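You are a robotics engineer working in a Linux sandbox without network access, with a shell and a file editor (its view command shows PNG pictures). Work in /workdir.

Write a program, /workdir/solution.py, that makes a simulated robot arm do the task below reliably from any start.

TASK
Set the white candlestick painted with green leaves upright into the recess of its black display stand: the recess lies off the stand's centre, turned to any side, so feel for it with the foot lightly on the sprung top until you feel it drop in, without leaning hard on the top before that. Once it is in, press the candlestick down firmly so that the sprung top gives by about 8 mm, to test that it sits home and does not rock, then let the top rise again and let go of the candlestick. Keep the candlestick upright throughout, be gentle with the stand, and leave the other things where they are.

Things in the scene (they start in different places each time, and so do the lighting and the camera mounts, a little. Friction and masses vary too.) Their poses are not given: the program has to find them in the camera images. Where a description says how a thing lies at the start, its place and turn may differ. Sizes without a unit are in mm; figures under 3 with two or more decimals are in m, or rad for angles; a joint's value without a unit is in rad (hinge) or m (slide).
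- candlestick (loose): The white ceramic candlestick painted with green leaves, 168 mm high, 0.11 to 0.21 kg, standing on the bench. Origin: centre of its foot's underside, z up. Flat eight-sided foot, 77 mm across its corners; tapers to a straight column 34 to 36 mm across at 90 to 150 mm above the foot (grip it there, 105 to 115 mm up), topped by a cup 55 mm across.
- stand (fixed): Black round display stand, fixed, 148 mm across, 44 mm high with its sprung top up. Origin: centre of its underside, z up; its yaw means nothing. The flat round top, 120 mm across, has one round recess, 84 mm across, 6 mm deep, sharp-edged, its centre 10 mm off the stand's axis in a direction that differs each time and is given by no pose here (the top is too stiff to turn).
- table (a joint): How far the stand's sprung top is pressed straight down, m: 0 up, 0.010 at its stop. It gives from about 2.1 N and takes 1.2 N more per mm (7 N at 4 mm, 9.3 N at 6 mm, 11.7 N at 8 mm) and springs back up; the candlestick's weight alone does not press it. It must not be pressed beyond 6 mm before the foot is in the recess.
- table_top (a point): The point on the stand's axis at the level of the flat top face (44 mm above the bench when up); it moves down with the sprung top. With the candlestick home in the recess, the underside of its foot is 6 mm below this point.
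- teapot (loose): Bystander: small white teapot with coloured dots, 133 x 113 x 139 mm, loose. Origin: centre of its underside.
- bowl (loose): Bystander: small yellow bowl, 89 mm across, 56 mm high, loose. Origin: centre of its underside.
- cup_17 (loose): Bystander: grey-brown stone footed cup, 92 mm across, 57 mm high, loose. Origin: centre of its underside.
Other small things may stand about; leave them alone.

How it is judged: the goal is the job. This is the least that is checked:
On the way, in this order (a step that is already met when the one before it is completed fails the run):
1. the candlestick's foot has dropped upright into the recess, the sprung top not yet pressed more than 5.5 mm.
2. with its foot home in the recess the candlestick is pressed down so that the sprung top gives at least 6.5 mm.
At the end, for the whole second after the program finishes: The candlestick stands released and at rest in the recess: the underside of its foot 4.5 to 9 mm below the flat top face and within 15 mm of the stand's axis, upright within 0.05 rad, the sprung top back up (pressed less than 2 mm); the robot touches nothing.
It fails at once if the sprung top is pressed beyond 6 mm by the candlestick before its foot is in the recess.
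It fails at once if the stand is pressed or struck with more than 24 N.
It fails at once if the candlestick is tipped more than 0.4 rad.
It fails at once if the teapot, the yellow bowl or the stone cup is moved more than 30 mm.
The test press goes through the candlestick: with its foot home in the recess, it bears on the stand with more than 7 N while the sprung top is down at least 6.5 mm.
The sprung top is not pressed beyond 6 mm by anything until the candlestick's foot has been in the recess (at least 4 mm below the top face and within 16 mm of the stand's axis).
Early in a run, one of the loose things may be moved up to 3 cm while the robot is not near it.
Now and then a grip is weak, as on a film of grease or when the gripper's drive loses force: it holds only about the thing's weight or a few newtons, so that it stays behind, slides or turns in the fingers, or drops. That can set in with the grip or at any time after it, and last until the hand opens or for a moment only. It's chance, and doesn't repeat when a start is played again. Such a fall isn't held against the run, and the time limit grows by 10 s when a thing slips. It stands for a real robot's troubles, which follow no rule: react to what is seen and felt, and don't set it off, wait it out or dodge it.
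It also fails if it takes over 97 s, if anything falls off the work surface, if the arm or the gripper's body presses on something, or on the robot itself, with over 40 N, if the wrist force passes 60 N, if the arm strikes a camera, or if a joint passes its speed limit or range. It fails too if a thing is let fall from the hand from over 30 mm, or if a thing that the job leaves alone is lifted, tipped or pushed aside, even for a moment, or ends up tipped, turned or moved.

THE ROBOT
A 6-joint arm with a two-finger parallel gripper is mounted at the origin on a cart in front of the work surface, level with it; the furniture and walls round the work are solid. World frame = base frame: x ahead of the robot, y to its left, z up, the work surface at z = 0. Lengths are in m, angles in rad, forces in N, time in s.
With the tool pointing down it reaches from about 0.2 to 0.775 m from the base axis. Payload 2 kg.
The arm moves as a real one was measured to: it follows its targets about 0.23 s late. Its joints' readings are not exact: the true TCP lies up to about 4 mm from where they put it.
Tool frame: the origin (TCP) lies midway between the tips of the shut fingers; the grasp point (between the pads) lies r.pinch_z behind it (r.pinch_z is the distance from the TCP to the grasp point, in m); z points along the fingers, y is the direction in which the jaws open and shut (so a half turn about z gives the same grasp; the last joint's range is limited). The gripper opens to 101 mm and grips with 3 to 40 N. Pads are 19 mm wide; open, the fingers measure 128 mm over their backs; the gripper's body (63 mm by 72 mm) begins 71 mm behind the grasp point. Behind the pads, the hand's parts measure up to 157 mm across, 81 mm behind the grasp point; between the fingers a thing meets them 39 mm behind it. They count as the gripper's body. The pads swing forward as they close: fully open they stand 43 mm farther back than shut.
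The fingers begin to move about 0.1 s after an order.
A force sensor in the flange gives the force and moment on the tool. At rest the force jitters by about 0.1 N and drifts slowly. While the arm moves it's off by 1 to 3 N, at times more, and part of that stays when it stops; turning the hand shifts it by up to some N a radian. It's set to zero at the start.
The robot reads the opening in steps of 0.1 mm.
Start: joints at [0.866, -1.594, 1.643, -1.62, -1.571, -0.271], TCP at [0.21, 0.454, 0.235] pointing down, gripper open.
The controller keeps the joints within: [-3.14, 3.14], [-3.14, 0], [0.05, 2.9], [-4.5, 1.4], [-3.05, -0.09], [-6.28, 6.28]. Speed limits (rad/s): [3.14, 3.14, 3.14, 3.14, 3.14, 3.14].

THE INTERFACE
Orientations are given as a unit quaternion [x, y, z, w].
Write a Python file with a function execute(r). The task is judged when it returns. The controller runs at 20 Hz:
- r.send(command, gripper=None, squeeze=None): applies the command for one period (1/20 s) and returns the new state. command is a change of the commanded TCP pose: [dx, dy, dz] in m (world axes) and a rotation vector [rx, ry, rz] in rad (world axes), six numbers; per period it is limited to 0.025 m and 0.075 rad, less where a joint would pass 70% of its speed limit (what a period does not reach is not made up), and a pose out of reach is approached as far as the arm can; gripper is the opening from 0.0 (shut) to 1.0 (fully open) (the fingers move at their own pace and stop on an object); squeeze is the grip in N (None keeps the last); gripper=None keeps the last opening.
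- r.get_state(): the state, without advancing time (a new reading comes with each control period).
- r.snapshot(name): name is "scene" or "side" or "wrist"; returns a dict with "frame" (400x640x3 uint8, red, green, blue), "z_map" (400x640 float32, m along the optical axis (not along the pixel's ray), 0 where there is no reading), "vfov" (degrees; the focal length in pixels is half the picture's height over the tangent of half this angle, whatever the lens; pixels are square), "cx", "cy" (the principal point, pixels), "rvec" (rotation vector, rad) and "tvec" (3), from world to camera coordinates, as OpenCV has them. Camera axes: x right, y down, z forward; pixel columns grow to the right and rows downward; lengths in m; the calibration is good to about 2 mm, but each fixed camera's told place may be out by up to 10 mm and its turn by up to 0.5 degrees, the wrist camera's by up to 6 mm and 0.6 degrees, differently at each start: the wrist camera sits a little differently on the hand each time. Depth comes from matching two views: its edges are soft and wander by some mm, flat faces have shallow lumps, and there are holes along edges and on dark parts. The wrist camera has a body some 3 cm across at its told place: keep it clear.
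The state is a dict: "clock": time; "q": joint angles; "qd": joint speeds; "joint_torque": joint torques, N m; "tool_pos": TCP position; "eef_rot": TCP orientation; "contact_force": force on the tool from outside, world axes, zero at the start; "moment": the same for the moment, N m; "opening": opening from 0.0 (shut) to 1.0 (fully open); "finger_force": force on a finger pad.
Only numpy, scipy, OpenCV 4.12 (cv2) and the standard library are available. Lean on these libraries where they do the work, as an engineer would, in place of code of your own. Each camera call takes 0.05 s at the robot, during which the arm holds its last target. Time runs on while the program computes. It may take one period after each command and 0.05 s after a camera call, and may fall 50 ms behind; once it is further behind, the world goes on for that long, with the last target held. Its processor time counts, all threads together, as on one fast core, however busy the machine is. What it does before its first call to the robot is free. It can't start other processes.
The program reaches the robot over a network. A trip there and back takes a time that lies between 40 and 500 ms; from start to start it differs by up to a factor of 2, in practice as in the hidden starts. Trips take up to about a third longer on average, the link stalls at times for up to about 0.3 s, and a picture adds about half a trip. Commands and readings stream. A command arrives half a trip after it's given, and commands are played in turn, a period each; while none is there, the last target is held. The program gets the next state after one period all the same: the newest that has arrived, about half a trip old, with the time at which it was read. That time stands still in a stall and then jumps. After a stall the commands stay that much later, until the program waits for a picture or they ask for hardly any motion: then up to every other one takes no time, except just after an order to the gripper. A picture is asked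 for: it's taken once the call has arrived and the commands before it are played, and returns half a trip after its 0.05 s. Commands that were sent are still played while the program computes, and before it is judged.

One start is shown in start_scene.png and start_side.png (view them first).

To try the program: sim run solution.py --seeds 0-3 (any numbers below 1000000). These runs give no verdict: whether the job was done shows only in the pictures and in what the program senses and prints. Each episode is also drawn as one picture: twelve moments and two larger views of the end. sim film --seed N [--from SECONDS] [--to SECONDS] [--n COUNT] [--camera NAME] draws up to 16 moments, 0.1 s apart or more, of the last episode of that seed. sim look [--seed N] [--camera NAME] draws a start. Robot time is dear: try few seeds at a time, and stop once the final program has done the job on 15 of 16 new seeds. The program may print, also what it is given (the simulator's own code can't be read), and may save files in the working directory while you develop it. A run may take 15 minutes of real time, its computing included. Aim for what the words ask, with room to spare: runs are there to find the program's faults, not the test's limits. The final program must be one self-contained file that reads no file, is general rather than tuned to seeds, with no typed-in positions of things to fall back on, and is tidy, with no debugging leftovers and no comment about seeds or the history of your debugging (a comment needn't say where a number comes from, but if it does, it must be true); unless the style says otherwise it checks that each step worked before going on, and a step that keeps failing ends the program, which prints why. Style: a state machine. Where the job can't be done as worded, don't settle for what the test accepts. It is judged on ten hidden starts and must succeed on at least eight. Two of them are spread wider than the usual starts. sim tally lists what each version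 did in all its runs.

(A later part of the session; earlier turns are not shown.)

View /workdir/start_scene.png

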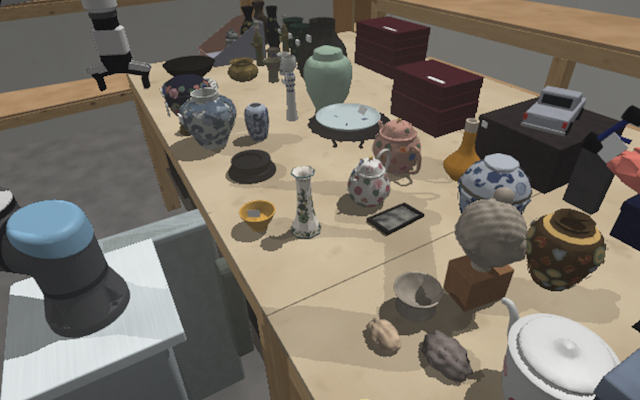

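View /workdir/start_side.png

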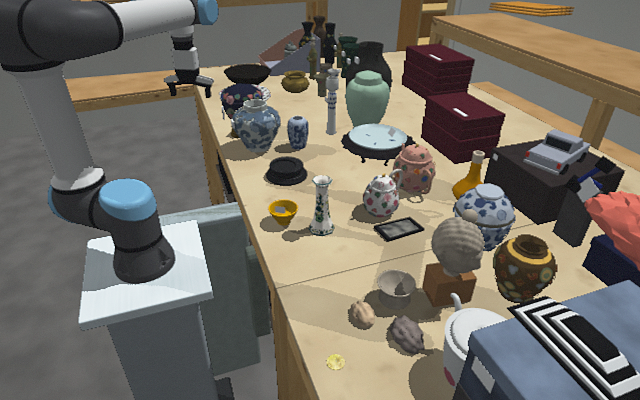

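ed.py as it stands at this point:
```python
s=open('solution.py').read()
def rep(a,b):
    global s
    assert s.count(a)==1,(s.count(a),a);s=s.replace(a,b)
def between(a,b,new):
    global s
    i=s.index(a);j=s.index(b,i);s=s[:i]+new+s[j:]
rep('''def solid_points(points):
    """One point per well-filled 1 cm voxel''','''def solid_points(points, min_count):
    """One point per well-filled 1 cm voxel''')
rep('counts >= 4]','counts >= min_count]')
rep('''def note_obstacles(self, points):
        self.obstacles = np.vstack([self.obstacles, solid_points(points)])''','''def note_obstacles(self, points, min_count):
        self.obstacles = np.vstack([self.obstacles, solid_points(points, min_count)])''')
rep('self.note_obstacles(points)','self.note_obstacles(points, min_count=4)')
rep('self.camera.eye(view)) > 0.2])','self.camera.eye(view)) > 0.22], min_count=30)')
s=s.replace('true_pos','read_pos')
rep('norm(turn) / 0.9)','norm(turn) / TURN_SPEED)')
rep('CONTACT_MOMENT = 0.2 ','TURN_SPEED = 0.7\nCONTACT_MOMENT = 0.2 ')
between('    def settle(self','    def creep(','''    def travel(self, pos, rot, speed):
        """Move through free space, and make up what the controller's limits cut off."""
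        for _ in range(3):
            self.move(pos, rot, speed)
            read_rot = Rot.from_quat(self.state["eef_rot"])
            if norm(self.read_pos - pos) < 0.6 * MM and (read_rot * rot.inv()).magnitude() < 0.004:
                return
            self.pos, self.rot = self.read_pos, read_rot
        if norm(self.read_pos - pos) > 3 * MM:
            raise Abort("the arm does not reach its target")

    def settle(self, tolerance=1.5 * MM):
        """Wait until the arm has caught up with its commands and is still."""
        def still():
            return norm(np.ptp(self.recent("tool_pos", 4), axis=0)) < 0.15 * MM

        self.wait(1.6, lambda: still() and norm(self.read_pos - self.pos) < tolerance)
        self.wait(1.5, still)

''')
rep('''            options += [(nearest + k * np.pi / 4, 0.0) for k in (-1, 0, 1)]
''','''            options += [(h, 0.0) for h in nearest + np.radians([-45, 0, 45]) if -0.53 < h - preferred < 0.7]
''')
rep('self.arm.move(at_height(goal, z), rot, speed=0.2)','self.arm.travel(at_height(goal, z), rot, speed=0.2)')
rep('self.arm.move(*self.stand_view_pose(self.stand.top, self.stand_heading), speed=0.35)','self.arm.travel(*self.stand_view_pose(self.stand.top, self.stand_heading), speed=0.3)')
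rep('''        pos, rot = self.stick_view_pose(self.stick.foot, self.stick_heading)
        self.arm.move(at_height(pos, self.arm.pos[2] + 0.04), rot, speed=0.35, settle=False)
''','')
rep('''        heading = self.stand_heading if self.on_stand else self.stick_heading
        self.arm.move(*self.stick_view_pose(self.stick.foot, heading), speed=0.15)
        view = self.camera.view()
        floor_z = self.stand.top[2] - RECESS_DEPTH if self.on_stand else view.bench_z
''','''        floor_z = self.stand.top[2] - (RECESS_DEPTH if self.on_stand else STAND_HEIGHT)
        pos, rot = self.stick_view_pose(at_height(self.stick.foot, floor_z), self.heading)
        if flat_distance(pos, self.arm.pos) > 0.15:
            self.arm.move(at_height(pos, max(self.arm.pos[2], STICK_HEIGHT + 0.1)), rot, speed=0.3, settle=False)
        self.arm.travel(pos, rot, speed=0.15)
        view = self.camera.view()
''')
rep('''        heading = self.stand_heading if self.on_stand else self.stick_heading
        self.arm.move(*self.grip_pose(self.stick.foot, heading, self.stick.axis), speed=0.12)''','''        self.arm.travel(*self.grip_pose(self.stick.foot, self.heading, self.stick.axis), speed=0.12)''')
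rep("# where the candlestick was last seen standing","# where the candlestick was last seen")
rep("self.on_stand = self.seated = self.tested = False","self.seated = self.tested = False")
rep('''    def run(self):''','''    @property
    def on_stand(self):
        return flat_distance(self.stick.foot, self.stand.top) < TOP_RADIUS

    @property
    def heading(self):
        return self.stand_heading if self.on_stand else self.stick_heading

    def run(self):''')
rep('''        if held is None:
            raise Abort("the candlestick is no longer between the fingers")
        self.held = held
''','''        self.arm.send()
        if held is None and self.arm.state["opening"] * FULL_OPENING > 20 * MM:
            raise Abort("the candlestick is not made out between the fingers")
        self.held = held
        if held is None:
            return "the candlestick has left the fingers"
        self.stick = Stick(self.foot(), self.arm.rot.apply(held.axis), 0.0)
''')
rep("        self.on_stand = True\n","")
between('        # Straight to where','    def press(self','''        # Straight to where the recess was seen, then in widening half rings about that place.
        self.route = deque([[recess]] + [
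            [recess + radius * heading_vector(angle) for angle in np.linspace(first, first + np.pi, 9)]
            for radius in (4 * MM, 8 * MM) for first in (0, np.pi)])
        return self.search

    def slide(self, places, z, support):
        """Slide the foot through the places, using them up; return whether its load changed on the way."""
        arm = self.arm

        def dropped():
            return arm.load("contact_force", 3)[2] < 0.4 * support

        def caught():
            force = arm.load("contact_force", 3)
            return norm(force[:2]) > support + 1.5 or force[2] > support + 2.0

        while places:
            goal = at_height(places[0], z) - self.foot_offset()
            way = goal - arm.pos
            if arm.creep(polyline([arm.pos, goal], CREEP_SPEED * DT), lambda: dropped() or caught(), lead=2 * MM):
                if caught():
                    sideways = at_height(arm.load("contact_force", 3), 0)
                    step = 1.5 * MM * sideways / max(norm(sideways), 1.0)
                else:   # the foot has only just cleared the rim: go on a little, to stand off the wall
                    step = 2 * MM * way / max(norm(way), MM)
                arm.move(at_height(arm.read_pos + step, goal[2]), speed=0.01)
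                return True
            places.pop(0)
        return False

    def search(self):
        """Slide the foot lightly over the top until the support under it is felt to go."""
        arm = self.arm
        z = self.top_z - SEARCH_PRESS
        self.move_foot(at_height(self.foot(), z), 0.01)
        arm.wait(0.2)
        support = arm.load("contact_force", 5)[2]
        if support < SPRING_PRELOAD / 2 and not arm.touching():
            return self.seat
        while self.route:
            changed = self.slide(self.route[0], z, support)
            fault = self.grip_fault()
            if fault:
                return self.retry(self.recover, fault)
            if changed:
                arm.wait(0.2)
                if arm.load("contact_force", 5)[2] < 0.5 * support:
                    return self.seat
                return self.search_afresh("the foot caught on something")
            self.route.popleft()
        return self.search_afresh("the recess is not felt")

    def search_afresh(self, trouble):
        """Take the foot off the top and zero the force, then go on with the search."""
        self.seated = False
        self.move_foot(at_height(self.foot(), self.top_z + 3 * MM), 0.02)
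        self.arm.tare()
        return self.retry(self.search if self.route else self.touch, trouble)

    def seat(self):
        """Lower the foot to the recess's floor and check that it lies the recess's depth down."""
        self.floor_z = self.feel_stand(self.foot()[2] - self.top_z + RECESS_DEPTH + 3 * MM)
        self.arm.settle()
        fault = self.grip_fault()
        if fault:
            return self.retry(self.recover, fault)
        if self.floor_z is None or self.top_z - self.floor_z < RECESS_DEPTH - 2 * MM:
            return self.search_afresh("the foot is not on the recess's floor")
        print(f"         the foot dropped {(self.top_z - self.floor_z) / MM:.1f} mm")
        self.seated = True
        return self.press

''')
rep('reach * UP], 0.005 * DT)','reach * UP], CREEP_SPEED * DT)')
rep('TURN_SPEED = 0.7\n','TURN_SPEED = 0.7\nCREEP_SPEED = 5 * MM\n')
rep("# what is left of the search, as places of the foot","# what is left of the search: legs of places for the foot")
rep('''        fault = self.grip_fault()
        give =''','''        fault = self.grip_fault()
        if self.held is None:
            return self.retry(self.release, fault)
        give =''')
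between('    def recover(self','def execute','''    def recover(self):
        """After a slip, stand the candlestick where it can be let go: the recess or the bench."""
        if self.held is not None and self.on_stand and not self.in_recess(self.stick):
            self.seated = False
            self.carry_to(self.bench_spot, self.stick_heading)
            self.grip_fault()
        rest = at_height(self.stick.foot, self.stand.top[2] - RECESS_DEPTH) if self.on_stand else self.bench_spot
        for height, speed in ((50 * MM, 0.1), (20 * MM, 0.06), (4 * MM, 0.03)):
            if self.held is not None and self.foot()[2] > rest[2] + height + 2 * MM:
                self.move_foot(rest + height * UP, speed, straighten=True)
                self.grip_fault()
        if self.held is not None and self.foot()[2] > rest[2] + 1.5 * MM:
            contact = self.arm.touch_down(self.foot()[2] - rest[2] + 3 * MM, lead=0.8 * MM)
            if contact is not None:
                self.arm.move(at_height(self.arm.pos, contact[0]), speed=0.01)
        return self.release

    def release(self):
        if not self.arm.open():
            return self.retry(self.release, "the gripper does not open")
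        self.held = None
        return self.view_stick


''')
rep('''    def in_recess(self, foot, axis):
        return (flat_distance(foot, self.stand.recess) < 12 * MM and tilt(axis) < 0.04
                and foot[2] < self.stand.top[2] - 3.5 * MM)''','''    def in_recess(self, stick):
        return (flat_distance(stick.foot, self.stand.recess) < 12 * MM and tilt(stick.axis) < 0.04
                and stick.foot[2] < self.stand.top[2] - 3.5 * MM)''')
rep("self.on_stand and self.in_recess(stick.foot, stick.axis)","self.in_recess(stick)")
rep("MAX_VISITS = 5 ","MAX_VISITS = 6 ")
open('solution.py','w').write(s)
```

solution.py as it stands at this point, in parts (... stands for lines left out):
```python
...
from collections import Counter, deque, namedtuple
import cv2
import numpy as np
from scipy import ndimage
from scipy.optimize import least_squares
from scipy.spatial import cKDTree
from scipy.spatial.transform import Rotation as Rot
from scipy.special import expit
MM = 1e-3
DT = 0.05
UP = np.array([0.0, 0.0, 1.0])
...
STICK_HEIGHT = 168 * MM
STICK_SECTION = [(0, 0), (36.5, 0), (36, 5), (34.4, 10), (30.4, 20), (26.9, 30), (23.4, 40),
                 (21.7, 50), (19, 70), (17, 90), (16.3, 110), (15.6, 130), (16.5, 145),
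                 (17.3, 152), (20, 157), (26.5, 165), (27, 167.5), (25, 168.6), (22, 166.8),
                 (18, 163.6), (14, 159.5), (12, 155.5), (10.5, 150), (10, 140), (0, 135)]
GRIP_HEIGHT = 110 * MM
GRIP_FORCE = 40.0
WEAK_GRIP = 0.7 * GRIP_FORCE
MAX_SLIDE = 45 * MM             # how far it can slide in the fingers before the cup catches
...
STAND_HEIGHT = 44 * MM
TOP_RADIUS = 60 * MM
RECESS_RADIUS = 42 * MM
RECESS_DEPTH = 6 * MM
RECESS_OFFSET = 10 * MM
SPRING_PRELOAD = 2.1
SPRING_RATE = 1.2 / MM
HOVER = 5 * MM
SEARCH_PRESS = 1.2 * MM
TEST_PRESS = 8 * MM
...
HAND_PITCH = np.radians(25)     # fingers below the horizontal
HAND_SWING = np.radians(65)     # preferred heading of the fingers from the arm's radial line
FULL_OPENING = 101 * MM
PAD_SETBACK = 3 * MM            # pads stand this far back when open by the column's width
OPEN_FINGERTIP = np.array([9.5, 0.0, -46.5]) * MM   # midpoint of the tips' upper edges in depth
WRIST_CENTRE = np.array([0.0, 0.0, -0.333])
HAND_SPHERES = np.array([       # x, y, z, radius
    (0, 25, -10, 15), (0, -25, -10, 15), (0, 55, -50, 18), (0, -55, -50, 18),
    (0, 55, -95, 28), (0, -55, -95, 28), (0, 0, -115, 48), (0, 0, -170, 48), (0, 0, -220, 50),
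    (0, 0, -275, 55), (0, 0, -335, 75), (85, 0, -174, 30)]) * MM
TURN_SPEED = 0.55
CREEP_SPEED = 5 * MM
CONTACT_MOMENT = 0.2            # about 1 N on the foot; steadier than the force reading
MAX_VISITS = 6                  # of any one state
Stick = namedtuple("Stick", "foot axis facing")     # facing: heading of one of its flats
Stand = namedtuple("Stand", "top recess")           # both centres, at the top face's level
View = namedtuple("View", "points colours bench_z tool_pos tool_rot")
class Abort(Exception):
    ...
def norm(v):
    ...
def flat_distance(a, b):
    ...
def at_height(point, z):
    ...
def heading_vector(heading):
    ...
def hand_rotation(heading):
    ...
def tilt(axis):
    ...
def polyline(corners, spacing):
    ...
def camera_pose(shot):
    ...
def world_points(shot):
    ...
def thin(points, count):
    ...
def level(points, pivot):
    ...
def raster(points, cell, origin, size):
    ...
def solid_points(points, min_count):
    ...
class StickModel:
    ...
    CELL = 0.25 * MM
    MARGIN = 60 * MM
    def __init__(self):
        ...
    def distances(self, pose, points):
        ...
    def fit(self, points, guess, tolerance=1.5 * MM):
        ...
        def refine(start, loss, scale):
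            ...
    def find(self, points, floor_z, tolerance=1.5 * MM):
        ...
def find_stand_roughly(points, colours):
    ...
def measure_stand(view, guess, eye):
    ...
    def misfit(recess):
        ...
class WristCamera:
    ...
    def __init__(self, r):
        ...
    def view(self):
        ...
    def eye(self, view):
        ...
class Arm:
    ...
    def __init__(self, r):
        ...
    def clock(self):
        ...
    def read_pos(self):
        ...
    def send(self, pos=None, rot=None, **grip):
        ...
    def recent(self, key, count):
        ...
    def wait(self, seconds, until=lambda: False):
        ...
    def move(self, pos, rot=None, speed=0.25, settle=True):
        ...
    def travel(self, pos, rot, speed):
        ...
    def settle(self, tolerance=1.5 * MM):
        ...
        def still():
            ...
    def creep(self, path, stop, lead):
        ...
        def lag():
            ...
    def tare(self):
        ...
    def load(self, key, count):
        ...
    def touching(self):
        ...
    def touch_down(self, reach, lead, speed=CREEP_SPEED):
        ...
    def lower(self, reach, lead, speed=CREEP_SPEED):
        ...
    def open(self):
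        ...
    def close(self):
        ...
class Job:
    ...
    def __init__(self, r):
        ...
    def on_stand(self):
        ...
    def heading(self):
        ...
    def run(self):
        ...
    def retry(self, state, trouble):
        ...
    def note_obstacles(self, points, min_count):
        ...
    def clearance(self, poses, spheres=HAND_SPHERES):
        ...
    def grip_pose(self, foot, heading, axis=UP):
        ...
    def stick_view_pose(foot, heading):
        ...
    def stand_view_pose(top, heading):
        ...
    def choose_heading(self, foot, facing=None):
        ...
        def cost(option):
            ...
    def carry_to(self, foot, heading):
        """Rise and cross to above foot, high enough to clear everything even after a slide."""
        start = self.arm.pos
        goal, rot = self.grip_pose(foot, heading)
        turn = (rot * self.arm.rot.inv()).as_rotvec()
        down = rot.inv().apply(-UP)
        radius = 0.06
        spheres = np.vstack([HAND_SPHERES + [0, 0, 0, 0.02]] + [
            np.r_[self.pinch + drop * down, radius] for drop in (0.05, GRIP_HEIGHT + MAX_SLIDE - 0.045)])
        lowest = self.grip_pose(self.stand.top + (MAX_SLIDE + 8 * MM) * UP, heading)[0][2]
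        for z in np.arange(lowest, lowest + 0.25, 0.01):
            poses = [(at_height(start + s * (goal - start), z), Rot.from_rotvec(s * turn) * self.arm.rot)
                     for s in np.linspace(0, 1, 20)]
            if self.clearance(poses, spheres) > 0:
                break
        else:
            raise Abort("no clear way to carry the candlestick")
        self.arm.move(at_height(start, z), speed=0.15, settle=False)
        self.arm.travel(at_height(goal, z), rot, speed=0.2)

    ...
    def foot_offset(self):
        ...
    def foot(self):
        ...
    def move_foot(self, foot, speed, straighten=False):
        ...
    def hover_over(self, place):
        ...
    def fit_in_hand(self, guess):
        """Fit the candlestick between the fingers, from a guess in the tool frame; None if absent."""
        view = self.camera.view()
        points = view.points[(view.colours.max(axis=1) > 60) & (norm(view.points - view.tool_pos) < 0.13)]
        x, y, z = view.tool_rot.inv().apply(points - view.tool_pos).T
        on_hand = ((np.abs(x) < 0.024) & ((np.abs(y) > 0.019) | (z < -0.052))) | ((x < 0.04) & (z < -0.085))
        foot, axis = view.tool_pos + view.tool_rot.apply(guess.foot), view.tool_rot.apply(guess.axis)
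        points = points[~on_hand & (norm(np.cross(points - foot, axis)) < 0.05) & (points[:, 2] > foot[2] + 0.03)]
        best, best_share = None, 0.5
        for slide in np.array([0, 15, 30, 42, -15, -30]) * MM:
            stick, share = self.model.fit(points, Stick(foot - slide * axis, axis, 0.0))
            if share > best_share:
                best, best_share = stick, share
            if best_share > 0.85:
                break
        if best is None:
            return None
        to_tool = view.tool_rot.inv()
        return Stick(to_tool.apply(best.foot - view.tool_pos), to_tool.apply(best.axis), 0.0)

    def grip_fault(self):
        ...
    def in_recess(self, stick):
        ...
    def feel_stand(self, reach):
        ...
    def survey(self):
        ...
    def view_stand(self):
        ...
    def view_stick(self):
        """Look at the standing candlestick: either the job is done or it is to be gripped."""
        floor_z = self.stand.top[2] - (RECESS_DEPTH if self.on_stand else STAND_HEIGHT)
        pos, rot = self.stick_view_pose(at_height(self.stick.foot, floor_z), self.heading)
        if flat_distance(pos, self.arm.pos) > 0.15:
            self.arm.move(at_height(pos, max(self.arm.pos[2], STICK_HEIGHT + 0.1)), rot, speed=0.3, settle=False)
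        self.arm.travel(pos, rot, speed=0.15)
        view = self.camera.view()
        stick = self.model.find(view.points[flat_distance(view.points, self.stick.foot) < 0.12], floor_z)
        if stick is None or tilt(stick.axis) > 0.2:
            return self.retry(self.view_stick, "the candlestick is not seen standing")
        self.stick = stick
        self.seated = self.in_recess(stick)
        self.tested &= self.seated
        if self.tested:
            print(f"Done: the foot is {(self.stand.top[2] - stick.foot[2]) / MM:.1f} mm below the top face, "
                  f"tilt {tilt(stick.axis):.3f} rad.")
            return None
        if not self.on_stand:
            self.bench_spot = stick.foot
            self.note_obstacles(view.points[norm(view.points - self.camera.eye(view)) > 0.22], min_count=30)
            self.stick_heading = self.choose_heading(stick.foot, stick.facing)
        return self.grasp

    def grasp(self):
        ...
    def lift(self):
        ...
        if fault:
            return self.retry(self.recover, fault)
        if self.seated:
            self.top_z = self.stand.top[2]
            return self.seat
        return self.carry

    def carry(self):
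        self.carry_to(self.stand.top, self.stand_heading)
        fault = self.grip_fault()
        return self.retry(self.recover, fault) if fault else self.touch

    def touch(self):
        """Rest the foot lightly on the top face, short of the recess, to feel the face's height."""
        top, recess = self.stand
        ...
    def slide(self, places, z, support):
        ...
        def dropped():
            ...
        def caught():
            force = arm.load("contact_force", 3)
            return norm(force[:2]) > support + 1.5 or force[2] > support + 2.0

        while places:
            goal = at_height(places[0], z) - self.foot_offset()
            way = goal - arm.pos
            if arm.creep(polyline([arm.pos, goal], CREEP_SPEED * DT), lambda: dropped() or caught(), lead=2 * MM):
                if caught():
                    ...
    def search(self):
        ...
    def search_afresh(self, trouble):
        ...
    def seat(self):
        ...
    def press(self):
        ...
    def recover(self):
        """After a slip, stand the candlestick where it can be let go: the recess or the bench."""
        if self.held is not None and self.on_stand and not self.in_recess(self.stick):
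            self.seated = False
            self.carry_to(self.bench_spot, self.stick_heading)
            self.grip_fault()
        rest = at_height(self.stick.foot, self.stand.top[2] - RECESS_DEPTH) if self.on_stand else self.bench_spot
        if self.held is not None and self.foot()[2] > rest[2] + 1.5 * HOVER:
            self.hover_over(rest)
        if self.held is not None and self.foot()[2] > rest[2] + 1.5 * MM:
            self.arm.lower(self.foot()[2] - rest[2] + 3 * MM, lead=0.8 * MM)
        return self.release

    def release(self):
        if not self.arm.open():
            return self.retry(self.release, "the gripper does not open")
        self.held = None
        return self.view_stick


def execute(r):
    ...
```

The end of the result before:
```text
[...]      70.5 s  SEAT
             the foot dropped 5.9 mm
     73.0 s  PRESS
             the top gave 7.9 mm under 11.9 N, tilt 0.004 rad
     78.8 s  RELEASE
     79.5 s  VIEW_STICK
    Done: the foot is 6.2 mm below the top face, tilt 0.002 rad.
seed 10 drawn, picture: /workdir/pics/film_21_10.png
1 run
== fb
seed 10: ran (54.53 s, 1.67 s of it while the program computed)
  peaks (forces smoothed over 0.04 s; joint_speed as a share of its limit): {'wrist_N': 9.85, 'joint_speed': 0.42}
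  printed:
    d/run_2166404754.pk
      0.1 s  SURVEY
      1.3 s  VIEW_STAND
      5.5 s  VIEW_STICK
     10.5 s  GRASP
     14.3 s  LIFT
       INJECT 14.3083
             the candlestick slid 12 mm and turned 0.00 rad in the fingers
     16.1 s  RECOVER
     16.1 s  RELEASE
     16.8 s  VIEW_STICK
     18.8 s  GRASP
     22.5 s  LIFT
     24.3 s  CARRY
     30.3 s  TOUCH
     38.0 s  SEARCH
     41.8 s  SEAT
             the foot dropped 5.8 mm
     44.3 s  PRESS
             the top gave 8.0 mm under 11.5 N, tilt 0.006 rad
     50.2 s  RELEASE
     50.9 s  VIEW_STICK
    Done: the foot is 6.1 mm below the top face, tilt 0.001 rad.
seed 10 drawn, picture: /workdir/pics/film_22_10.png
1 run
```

```bash
cd /workdir; cat > ed3.py <<'E'
exec(open('ed.py').read().split("rep('''def solid")[0])
rep('''        points = points[~on_hand & (norm(np.cross(points - foot, axis)) < 0.05) & (points[:, 2] > foot[2] + 0.03)]
''','''        near_axis = (norm(np.cross(points - foot, axis)) < 0.05) & (points[:, 2] > foot[2] + 0.03)
        points = points[near_axis & ~on_hand]
''')
rep('''            self.arm.move(at_height(pos, max(self.arm.pos[2], STICK_HEIGHT + 0.1)), rot, speed=0.3, settle=False)
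''','''            overhead = at_height(pos, max(self.arm.pos[2], STICK_HEIGHT + 0.1))
            self.arm.move(overhead, rot, speed=0.3, settle=False)
''')
rep('''            if arm.creep(polyline([arm.pos, goal], CREEP_SPEED * DT), lambda: dropped() or caught(), lead=2 * MM):
''','''            path = polyline([arm.pos, goal], CREEP_SPEED * DT)
            if arm.creep(path, lambda: dropped() or caught(), lead=2 * MM):
''')
rep('''        rest = at_height(self.stick.foot, self.stand.top[2] - RECESS_DEPTH) if self.on_stand else self.bench_spot
''','''        rest = self.bench_spot
        if self.on_stand:
            rest = at_height(self.stick.foot, self.stand.top[2] - RECESS_DEPTH)
''')
rep('''    def carry(self):
''','''    def carry(self):
        """Bring the candlestick to above the stand and see that it has not slipped."""
''')
rep('''    def release(self):
''','''    def release(self):
        """Open the fingers, leaving the candlestick standing."""
''')
rep('''        radius = 0.06
        spheres = np.vstack([HAND_SPHERES + [0, 0, 0, 0.02]] + [
            np.r_[self.pinch + drop * down, radius] for drop in (0.05, GRIP_HEIGHT + MAX_SLIDE - 0.045)])
''','''        # The hand with a margin, and spheres round the column and round the foot at its lowest.
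        spheres = np.vstack([HAND_SPHERES + [0, 0, 0, 0.02]] + [
            np.r_[self.pinch + drop * down, 0.06] for drop in (0.05, GRIP_HEIGHT + MAX_SLIDE - 0.045)])
''')
open('solution.py','w').write(s)
E
python3 ed3.py; sim run solution.py --seeds 100-107 > r1.txt; grep -vE '^ +[0-9.]+ s  [A-Z_]+$|printed|drawn' r1.txt; grep drawn r1.txt
```

```text
seed 100: ran (42.66 s, 0.38 s of it while the program computed)
  peaks (forces smoothed over 0.04 s; joint_speed as a share of its limit): {'wrist_N': 9.54, 'joint_speed': 0.35}
             the foot dropped 5.8 mm
             the top gave 7.8 mm under 11.7 N, tilt 0.003 rad
    Done: the foot is 6.4 mm below the top face, tilt 0.001 rad.
seed 101: ran (42.67 s, 0.46 s of it while the program computed)
  peaks (forces smoothed over 0.04 s; joint_speed as a share of its limit): {'wrist_N': 10.08, 'joint_speed': 0.36}
             the foot dropped 5.9 mm
             the top gave 7.8 mm under 11.7 N, tilt 0.004 rad
    Done: the foot is 5.9 mm below the top face, tilt 0.001 rad.
seed 102: ran (44.54 s, 0.57 s of it while the program computed)
  peaks (forces smoothed over 0.04 s; joint_speed as a share of its limit): {'wrist_N': 10.6, 'joint_speed': 0.37}
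             the foot dropped 5.8 mm
             the top gave 7.9 mm under 11.8 N, tilt 0.004 rad
    Done: the foot is 6.9 mm below the top face, tilt 0.002 rad.
seed 103: ran (43.23 s, 0.34 s of it while the program computed)
  peaks (forces smoothed over 0.04 s; joint_speed as a share of its limit): {'wrist_N': 10.25, 'joint_speed': 0.49}
             the foot dropped 5.8 mm
             the top gave 7.6 mm under 11.7 N, tilt 0.003 rad
    Done: the foot is 5.8 mm below the top face, tilt 0.002 rad.
seed 104: ran (45.5 s, 0.19 s of it while the program computed)
  peaks (forces smoothed over 0.04 s; joint_speed as a share of its limit): {'wrist_N': 10.55, 'joint_speed': 0.3}
             the foot dropped 5.8 mm
             the top gave 8.0 mm under 11.6 N, tilt 0.004 rad
    Done: the foot is 5.9 mm below the top face, tilt 0.001 rad.
seed 105: ran (41.83 s, 0.23 s of it while the program computed)
  peaks (forces smoothed over 0.04 s; joint_speed as a share of its limit): {'wrist_N': 9.74, 'joint_speed': 0.41}
             the foot dropped 5.7 mm
             the top gave 8.0 mm under 11.6 N, tilt 0.005 rad
    Done: the foot is 6.8 mm below the top face, tilt 0.001 rad.
seed 106: ran (44.22 s, 0.18 s of it while the program computed)
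  peaks (forces smoothed over 0.04 s; joint_speed as a share of its limit): {'wrist_N': 10.39, 'joint_speed': 0.51}
             the foot dropped 5.9 mm
             the top gave 8.0 mm under 11.6 N, tilt 0.002 rad
    Done: the foot is 5.4 mm below the top face, tilt 0.000 rad.
seed 107: ran (45.42 s, 0.24 s of it while the program computed)
  peaks (forces smoothed over 0.04 s; joint_speed as a share of its limit): {'wrist_N': 9.92, 'joint_speed': 0.42}
             the foot dropped 5.9 mm
             the top gave 8.1 mm under 11.5 N, tilt 0.005 rad
    Done: the foot is 6.2 mm below the top face, tilt 0.002 rad.
8 run
seed 100 drawn, picture: /workdir/pics/film_30_100.png
seed 101 drawn, picture: /workdir/pics/film_30_101.png
seed 102 drawn, picture: /workdir/pics/film_30_102.png
seed 103 drawn, picture: /workdir/pics/film_30_103.png
seed 104 drawn, picture: /workdir/pics/film_30_104.png
seed 105 drawn, picture: /workdir/pics/film_30_105.png
seed 106 drawn, picture: /workdir/pics/film_30_106.png
seed 107 drawn, picture: /workdir/pics/film_30_107.png
```

```bash
cd /workdir; sim run solution.py --seeds 108-115 > r2.txt; grep -vE '^ +[0-9.]+ s  [A-Z_]+$|printed|drawn' r2.txt; python3 -c "
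import cv2,numpy as np,re
F=re.findall(r'picture: (\S+)',open('r1.txt').read()+open('r2.txt').read());T=[]
for f in F:
    im=cv2.imread(f);T.append(np.hstack([im[:225,:300],cv2.resize(im[675:],(600,225))]))
cv2.imwrite('m.png',np.vstack([np.hstack(T[k:k+2]) for k in range(0,16,2)]))"; sim tally
```

View /workdir/m.png

```text
seed 108: ran (40.09 s, 0.32 s of it while the program computed)
  peaks (forces smoothed over 0.04 s; joint_speed as a share of its limit): {'wrist_N': 9.92, 'joint_speed': 0.52}
             the foot dropped 5.9 mm
             the top gave 7.8 mm under 11.5 N, tilt 0.003 rad
    Done: the foot is 5.1 mm below the top face, tilt 0.001 rad.
seed 109: ran (65.82 s, 0.47 s of it while the program computed)
  peaks (forces smoothed over 0.04 s; joint_speed as a share of its limit): {'wrist_N': 10.56, 'joint_speed': 0.35}
             the candlestick slid 13 mm and turned 0.00 rad in the fingers
             the foot dropped 5.7 mm
             the top gave 8.0 mm under 11.7 N, tilt 0.004 rad
    Done: the foot is 5.5 mm below the top face, tilt 0.002 rad.
seed 110: ran (45.4 s, 0.18 s of it while the program computed)
  peaks (forces smoothed over 0.04 s; joint_speed as a share of its limit): {'wrist_N': 10.06, 'joint_speed': 0.39}
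             the foot dropped 5.9 mm
             the top gave 8.2 mm under 11.6 N, tilt 0.003 rad
    Done: the foot is 5.9 mm below the top face, tilt 0.002 rad.
seed 111: ran (54.71 s, 0.36 s of it while the program computed)
  peaks (forces smoothed over 0.04 s; joint_speed as a share of its limit): {'wrist_N': 10.45, 'joint_speed': 0.32}
             the grip has lost its force
             the foot dropped 5.9 mm
             the top gave 8.1 mm under 11.3 N, tilt 0.004 rad
    Done: the foot is 6.1 mm below the top face, tilt 0.002 rad.
seed 112: ran (74.68 s, 0.62 s of it while the program computed)
  peaks (forces smoothed over 0.04 s; joint_speed as a share of its limit): {'wrist_N': 10.46, 'joint_speed': 0.41}
             the candlestick slid 4 mm and turned 0.00 rad in the fingers
             the foot dropped 5.8 mm
             the top gave 8.1 mm under 11.6 N, tilt 0.004 rad
    Done: the foot is 6.0 mm below the top face, tilt 0.000 rad.
seed 113: ran (43.39 s, 0.14 s of it while the program computed)
  peaks (forces smoothed over 0.04 s; joint_speed as a share of its limit): {'wrist_N': 10.58, 'joint_speed': 0.35}
             the foot dropped 5.9 mm
             the top gave 7.9 mm under 11.8 N, tilt 0.005 rad
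    Done: the foot is 6.4 mm below the top face, tilt 0.004 rad.
seed 114: ran (42.02 s, 0.13 s of it while the program computed)
  peaks (forces smoothed over 0.04 s; joint_speed as a share of its limit): {'wrist_N': 9.86, 'joint_speed': 0.54}
             the foot dropped 5.9 mm
             the top gave 7.8 mm under 11.5 N, tilt 0.004 rad
    Done: the foot is 6.3 mm below the top face, tilt 0.002 rad.
seed 115: ran (41.66 s, 0.32 s of it while the program computed)
  peaks (forces smoothed over 0.04 s; joint_speed as a share of its limit): {'wrist_N': 10.61, 'joint_speed': 0.39}
             the foot dropped 5.9 mm
             the top gave 8.1 mm under 11.7 N, tilt 0.004 rad
    Done: the foot is 6.6 mm below the top face, tilt 0.001 rad.
8 run
version 1, p0.py: 6 runs, on seeds 1-6; peak wrist force 0 N, highest fall 0 mm, largest shift of a thing to be left alone 0 mm
version 2, dev.py: 1 runs, on seeds 1; peak wrist force 4 N, highest fall 0 mm, largest shift of a thing to be left alone 0 mm
version 3, dev.py: 3 runs, on seeds 1-3; peak wrist force 10 N, highest fall 0 mm, largest shift of a thing to be left alone 0 mm
version 4, dev.py: 6 runs, on seeds 2,4-8; peak wrist force 11 N, highest fall 0 mm, largest shift of a thing to be left alone 0 mm
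version 5, fa.py: 1 runs, on seeds 9; peak wrist force 10 N, highest fall 8 mm, largest shift of a thing to be left alone 0 mm
version 6, fb.py: 1 runs, on seeds 9; peak wrist force 10 N, highest fall 0 mm, largest shift of a thing to be left alone 0 mm
version 7, fc.py: 1 runs, on seeds 9; peak wrist force 10 N, highest fall 0 mm, largest shift of a thing to be left alone 0 mm
version 8, fd.py: 1 runs, on seeds 9; peak wrist force 10 N, highest fall 0 mm, largest shift of a thing to be left alone 0 mm
version 9, fa.py: 1 runs, on seeds 10; peak wrist force 10 N, highest fall 8 mm, largest shift of a thing to be left alone 0 mm
version 10, fb.py: 1 runs, on seeds 10; peak wrist force 10 N, highest fall 0 mm, largest shift of a thing to be left alone 0 mm
version 11, solution.py as it stands: 16 runs, on seeds 100-115; peak wrist force 11 N, highest fall 0 mm, largest shift of a thing to be left alone 0 mm
```

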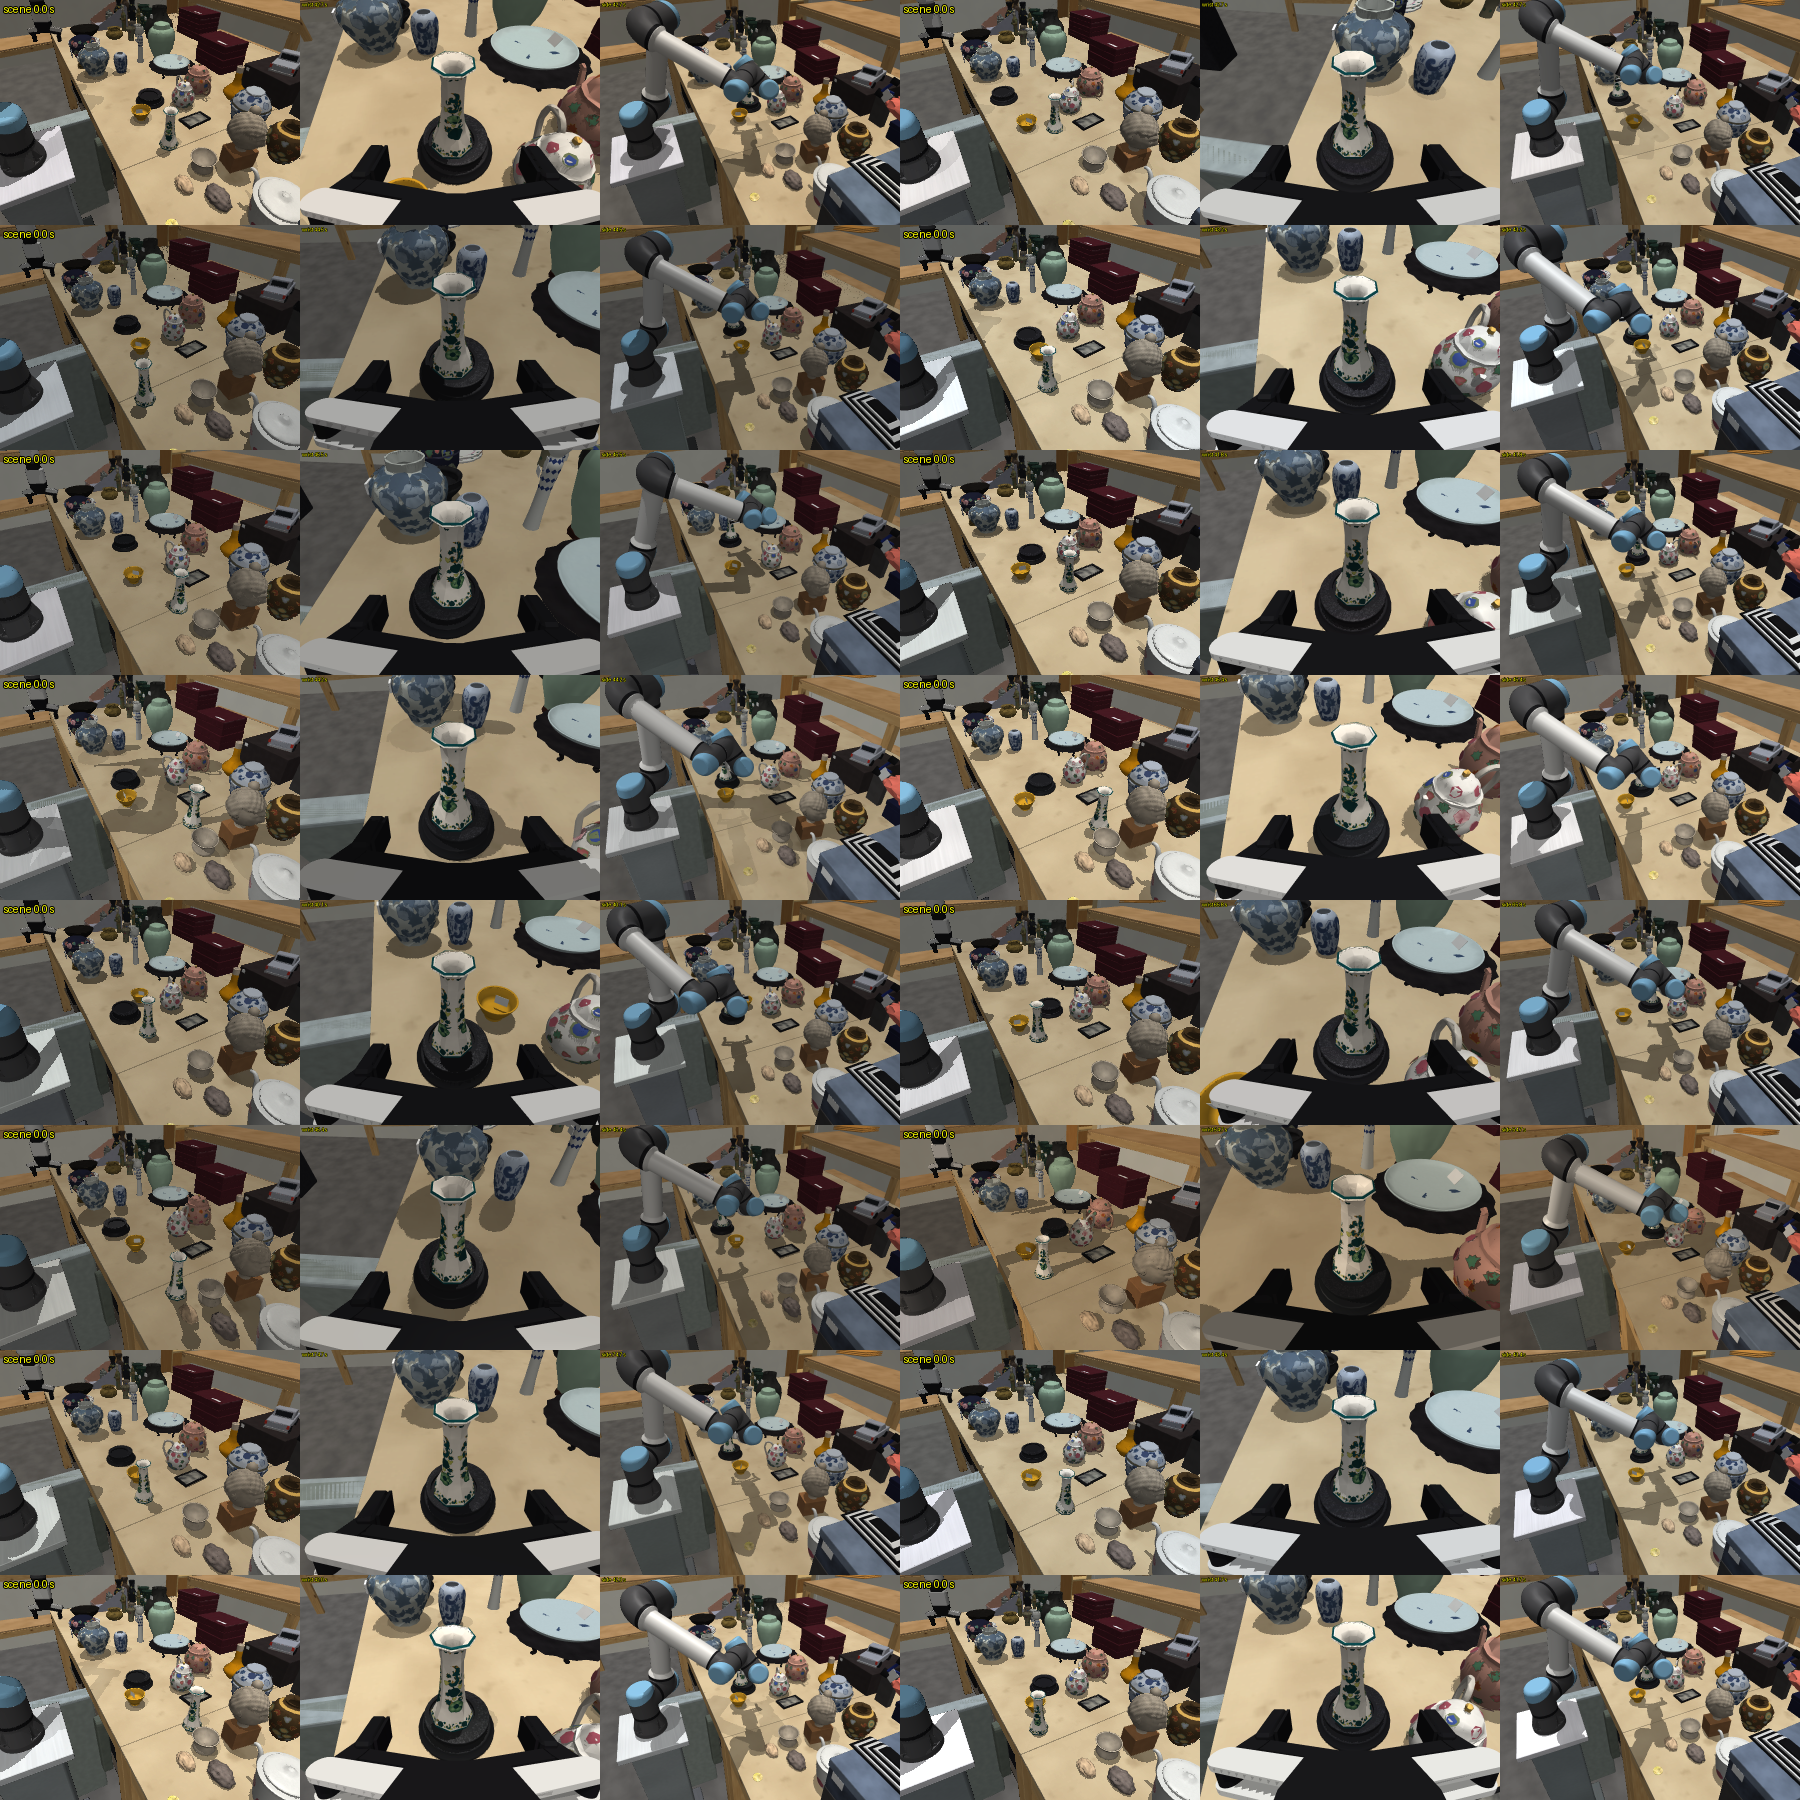

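```bash
cd /workdir; grep -E -B1 -A2 'slid|lost its' r2.txt; mkdir -p /tmp/dev && mv base.py dev.py e1.py ed*.py f?.py inj.py kin.py log.py p0.py t?.py u.py m*.png r?.txt d /tmp/dev/; rm -rf __pycache__; ls; grep -nE 'seed|open\(.+\)|pickle' solution.py
```

```text
     14.2 s  CARRY
             the candlestick slid 13 mm and turned 0.00 rad in the fingers
     18.1 s  RECOVER
     30.1 s  RELEASE
--
     12.9 s  LIFT
             the grip has lost its force
     14.4 s  RECOVER
     19.1 s  RELEASE
--
     19.7 s  TOUCH
             the candlestick slid 4 mm and turned 0.00 rad in the fingers
     25.3 s  RECOVER
     38.7 s  RELEASE
pics
solution.py
start_scene.png
start_side.png
407:    def open(self):
```

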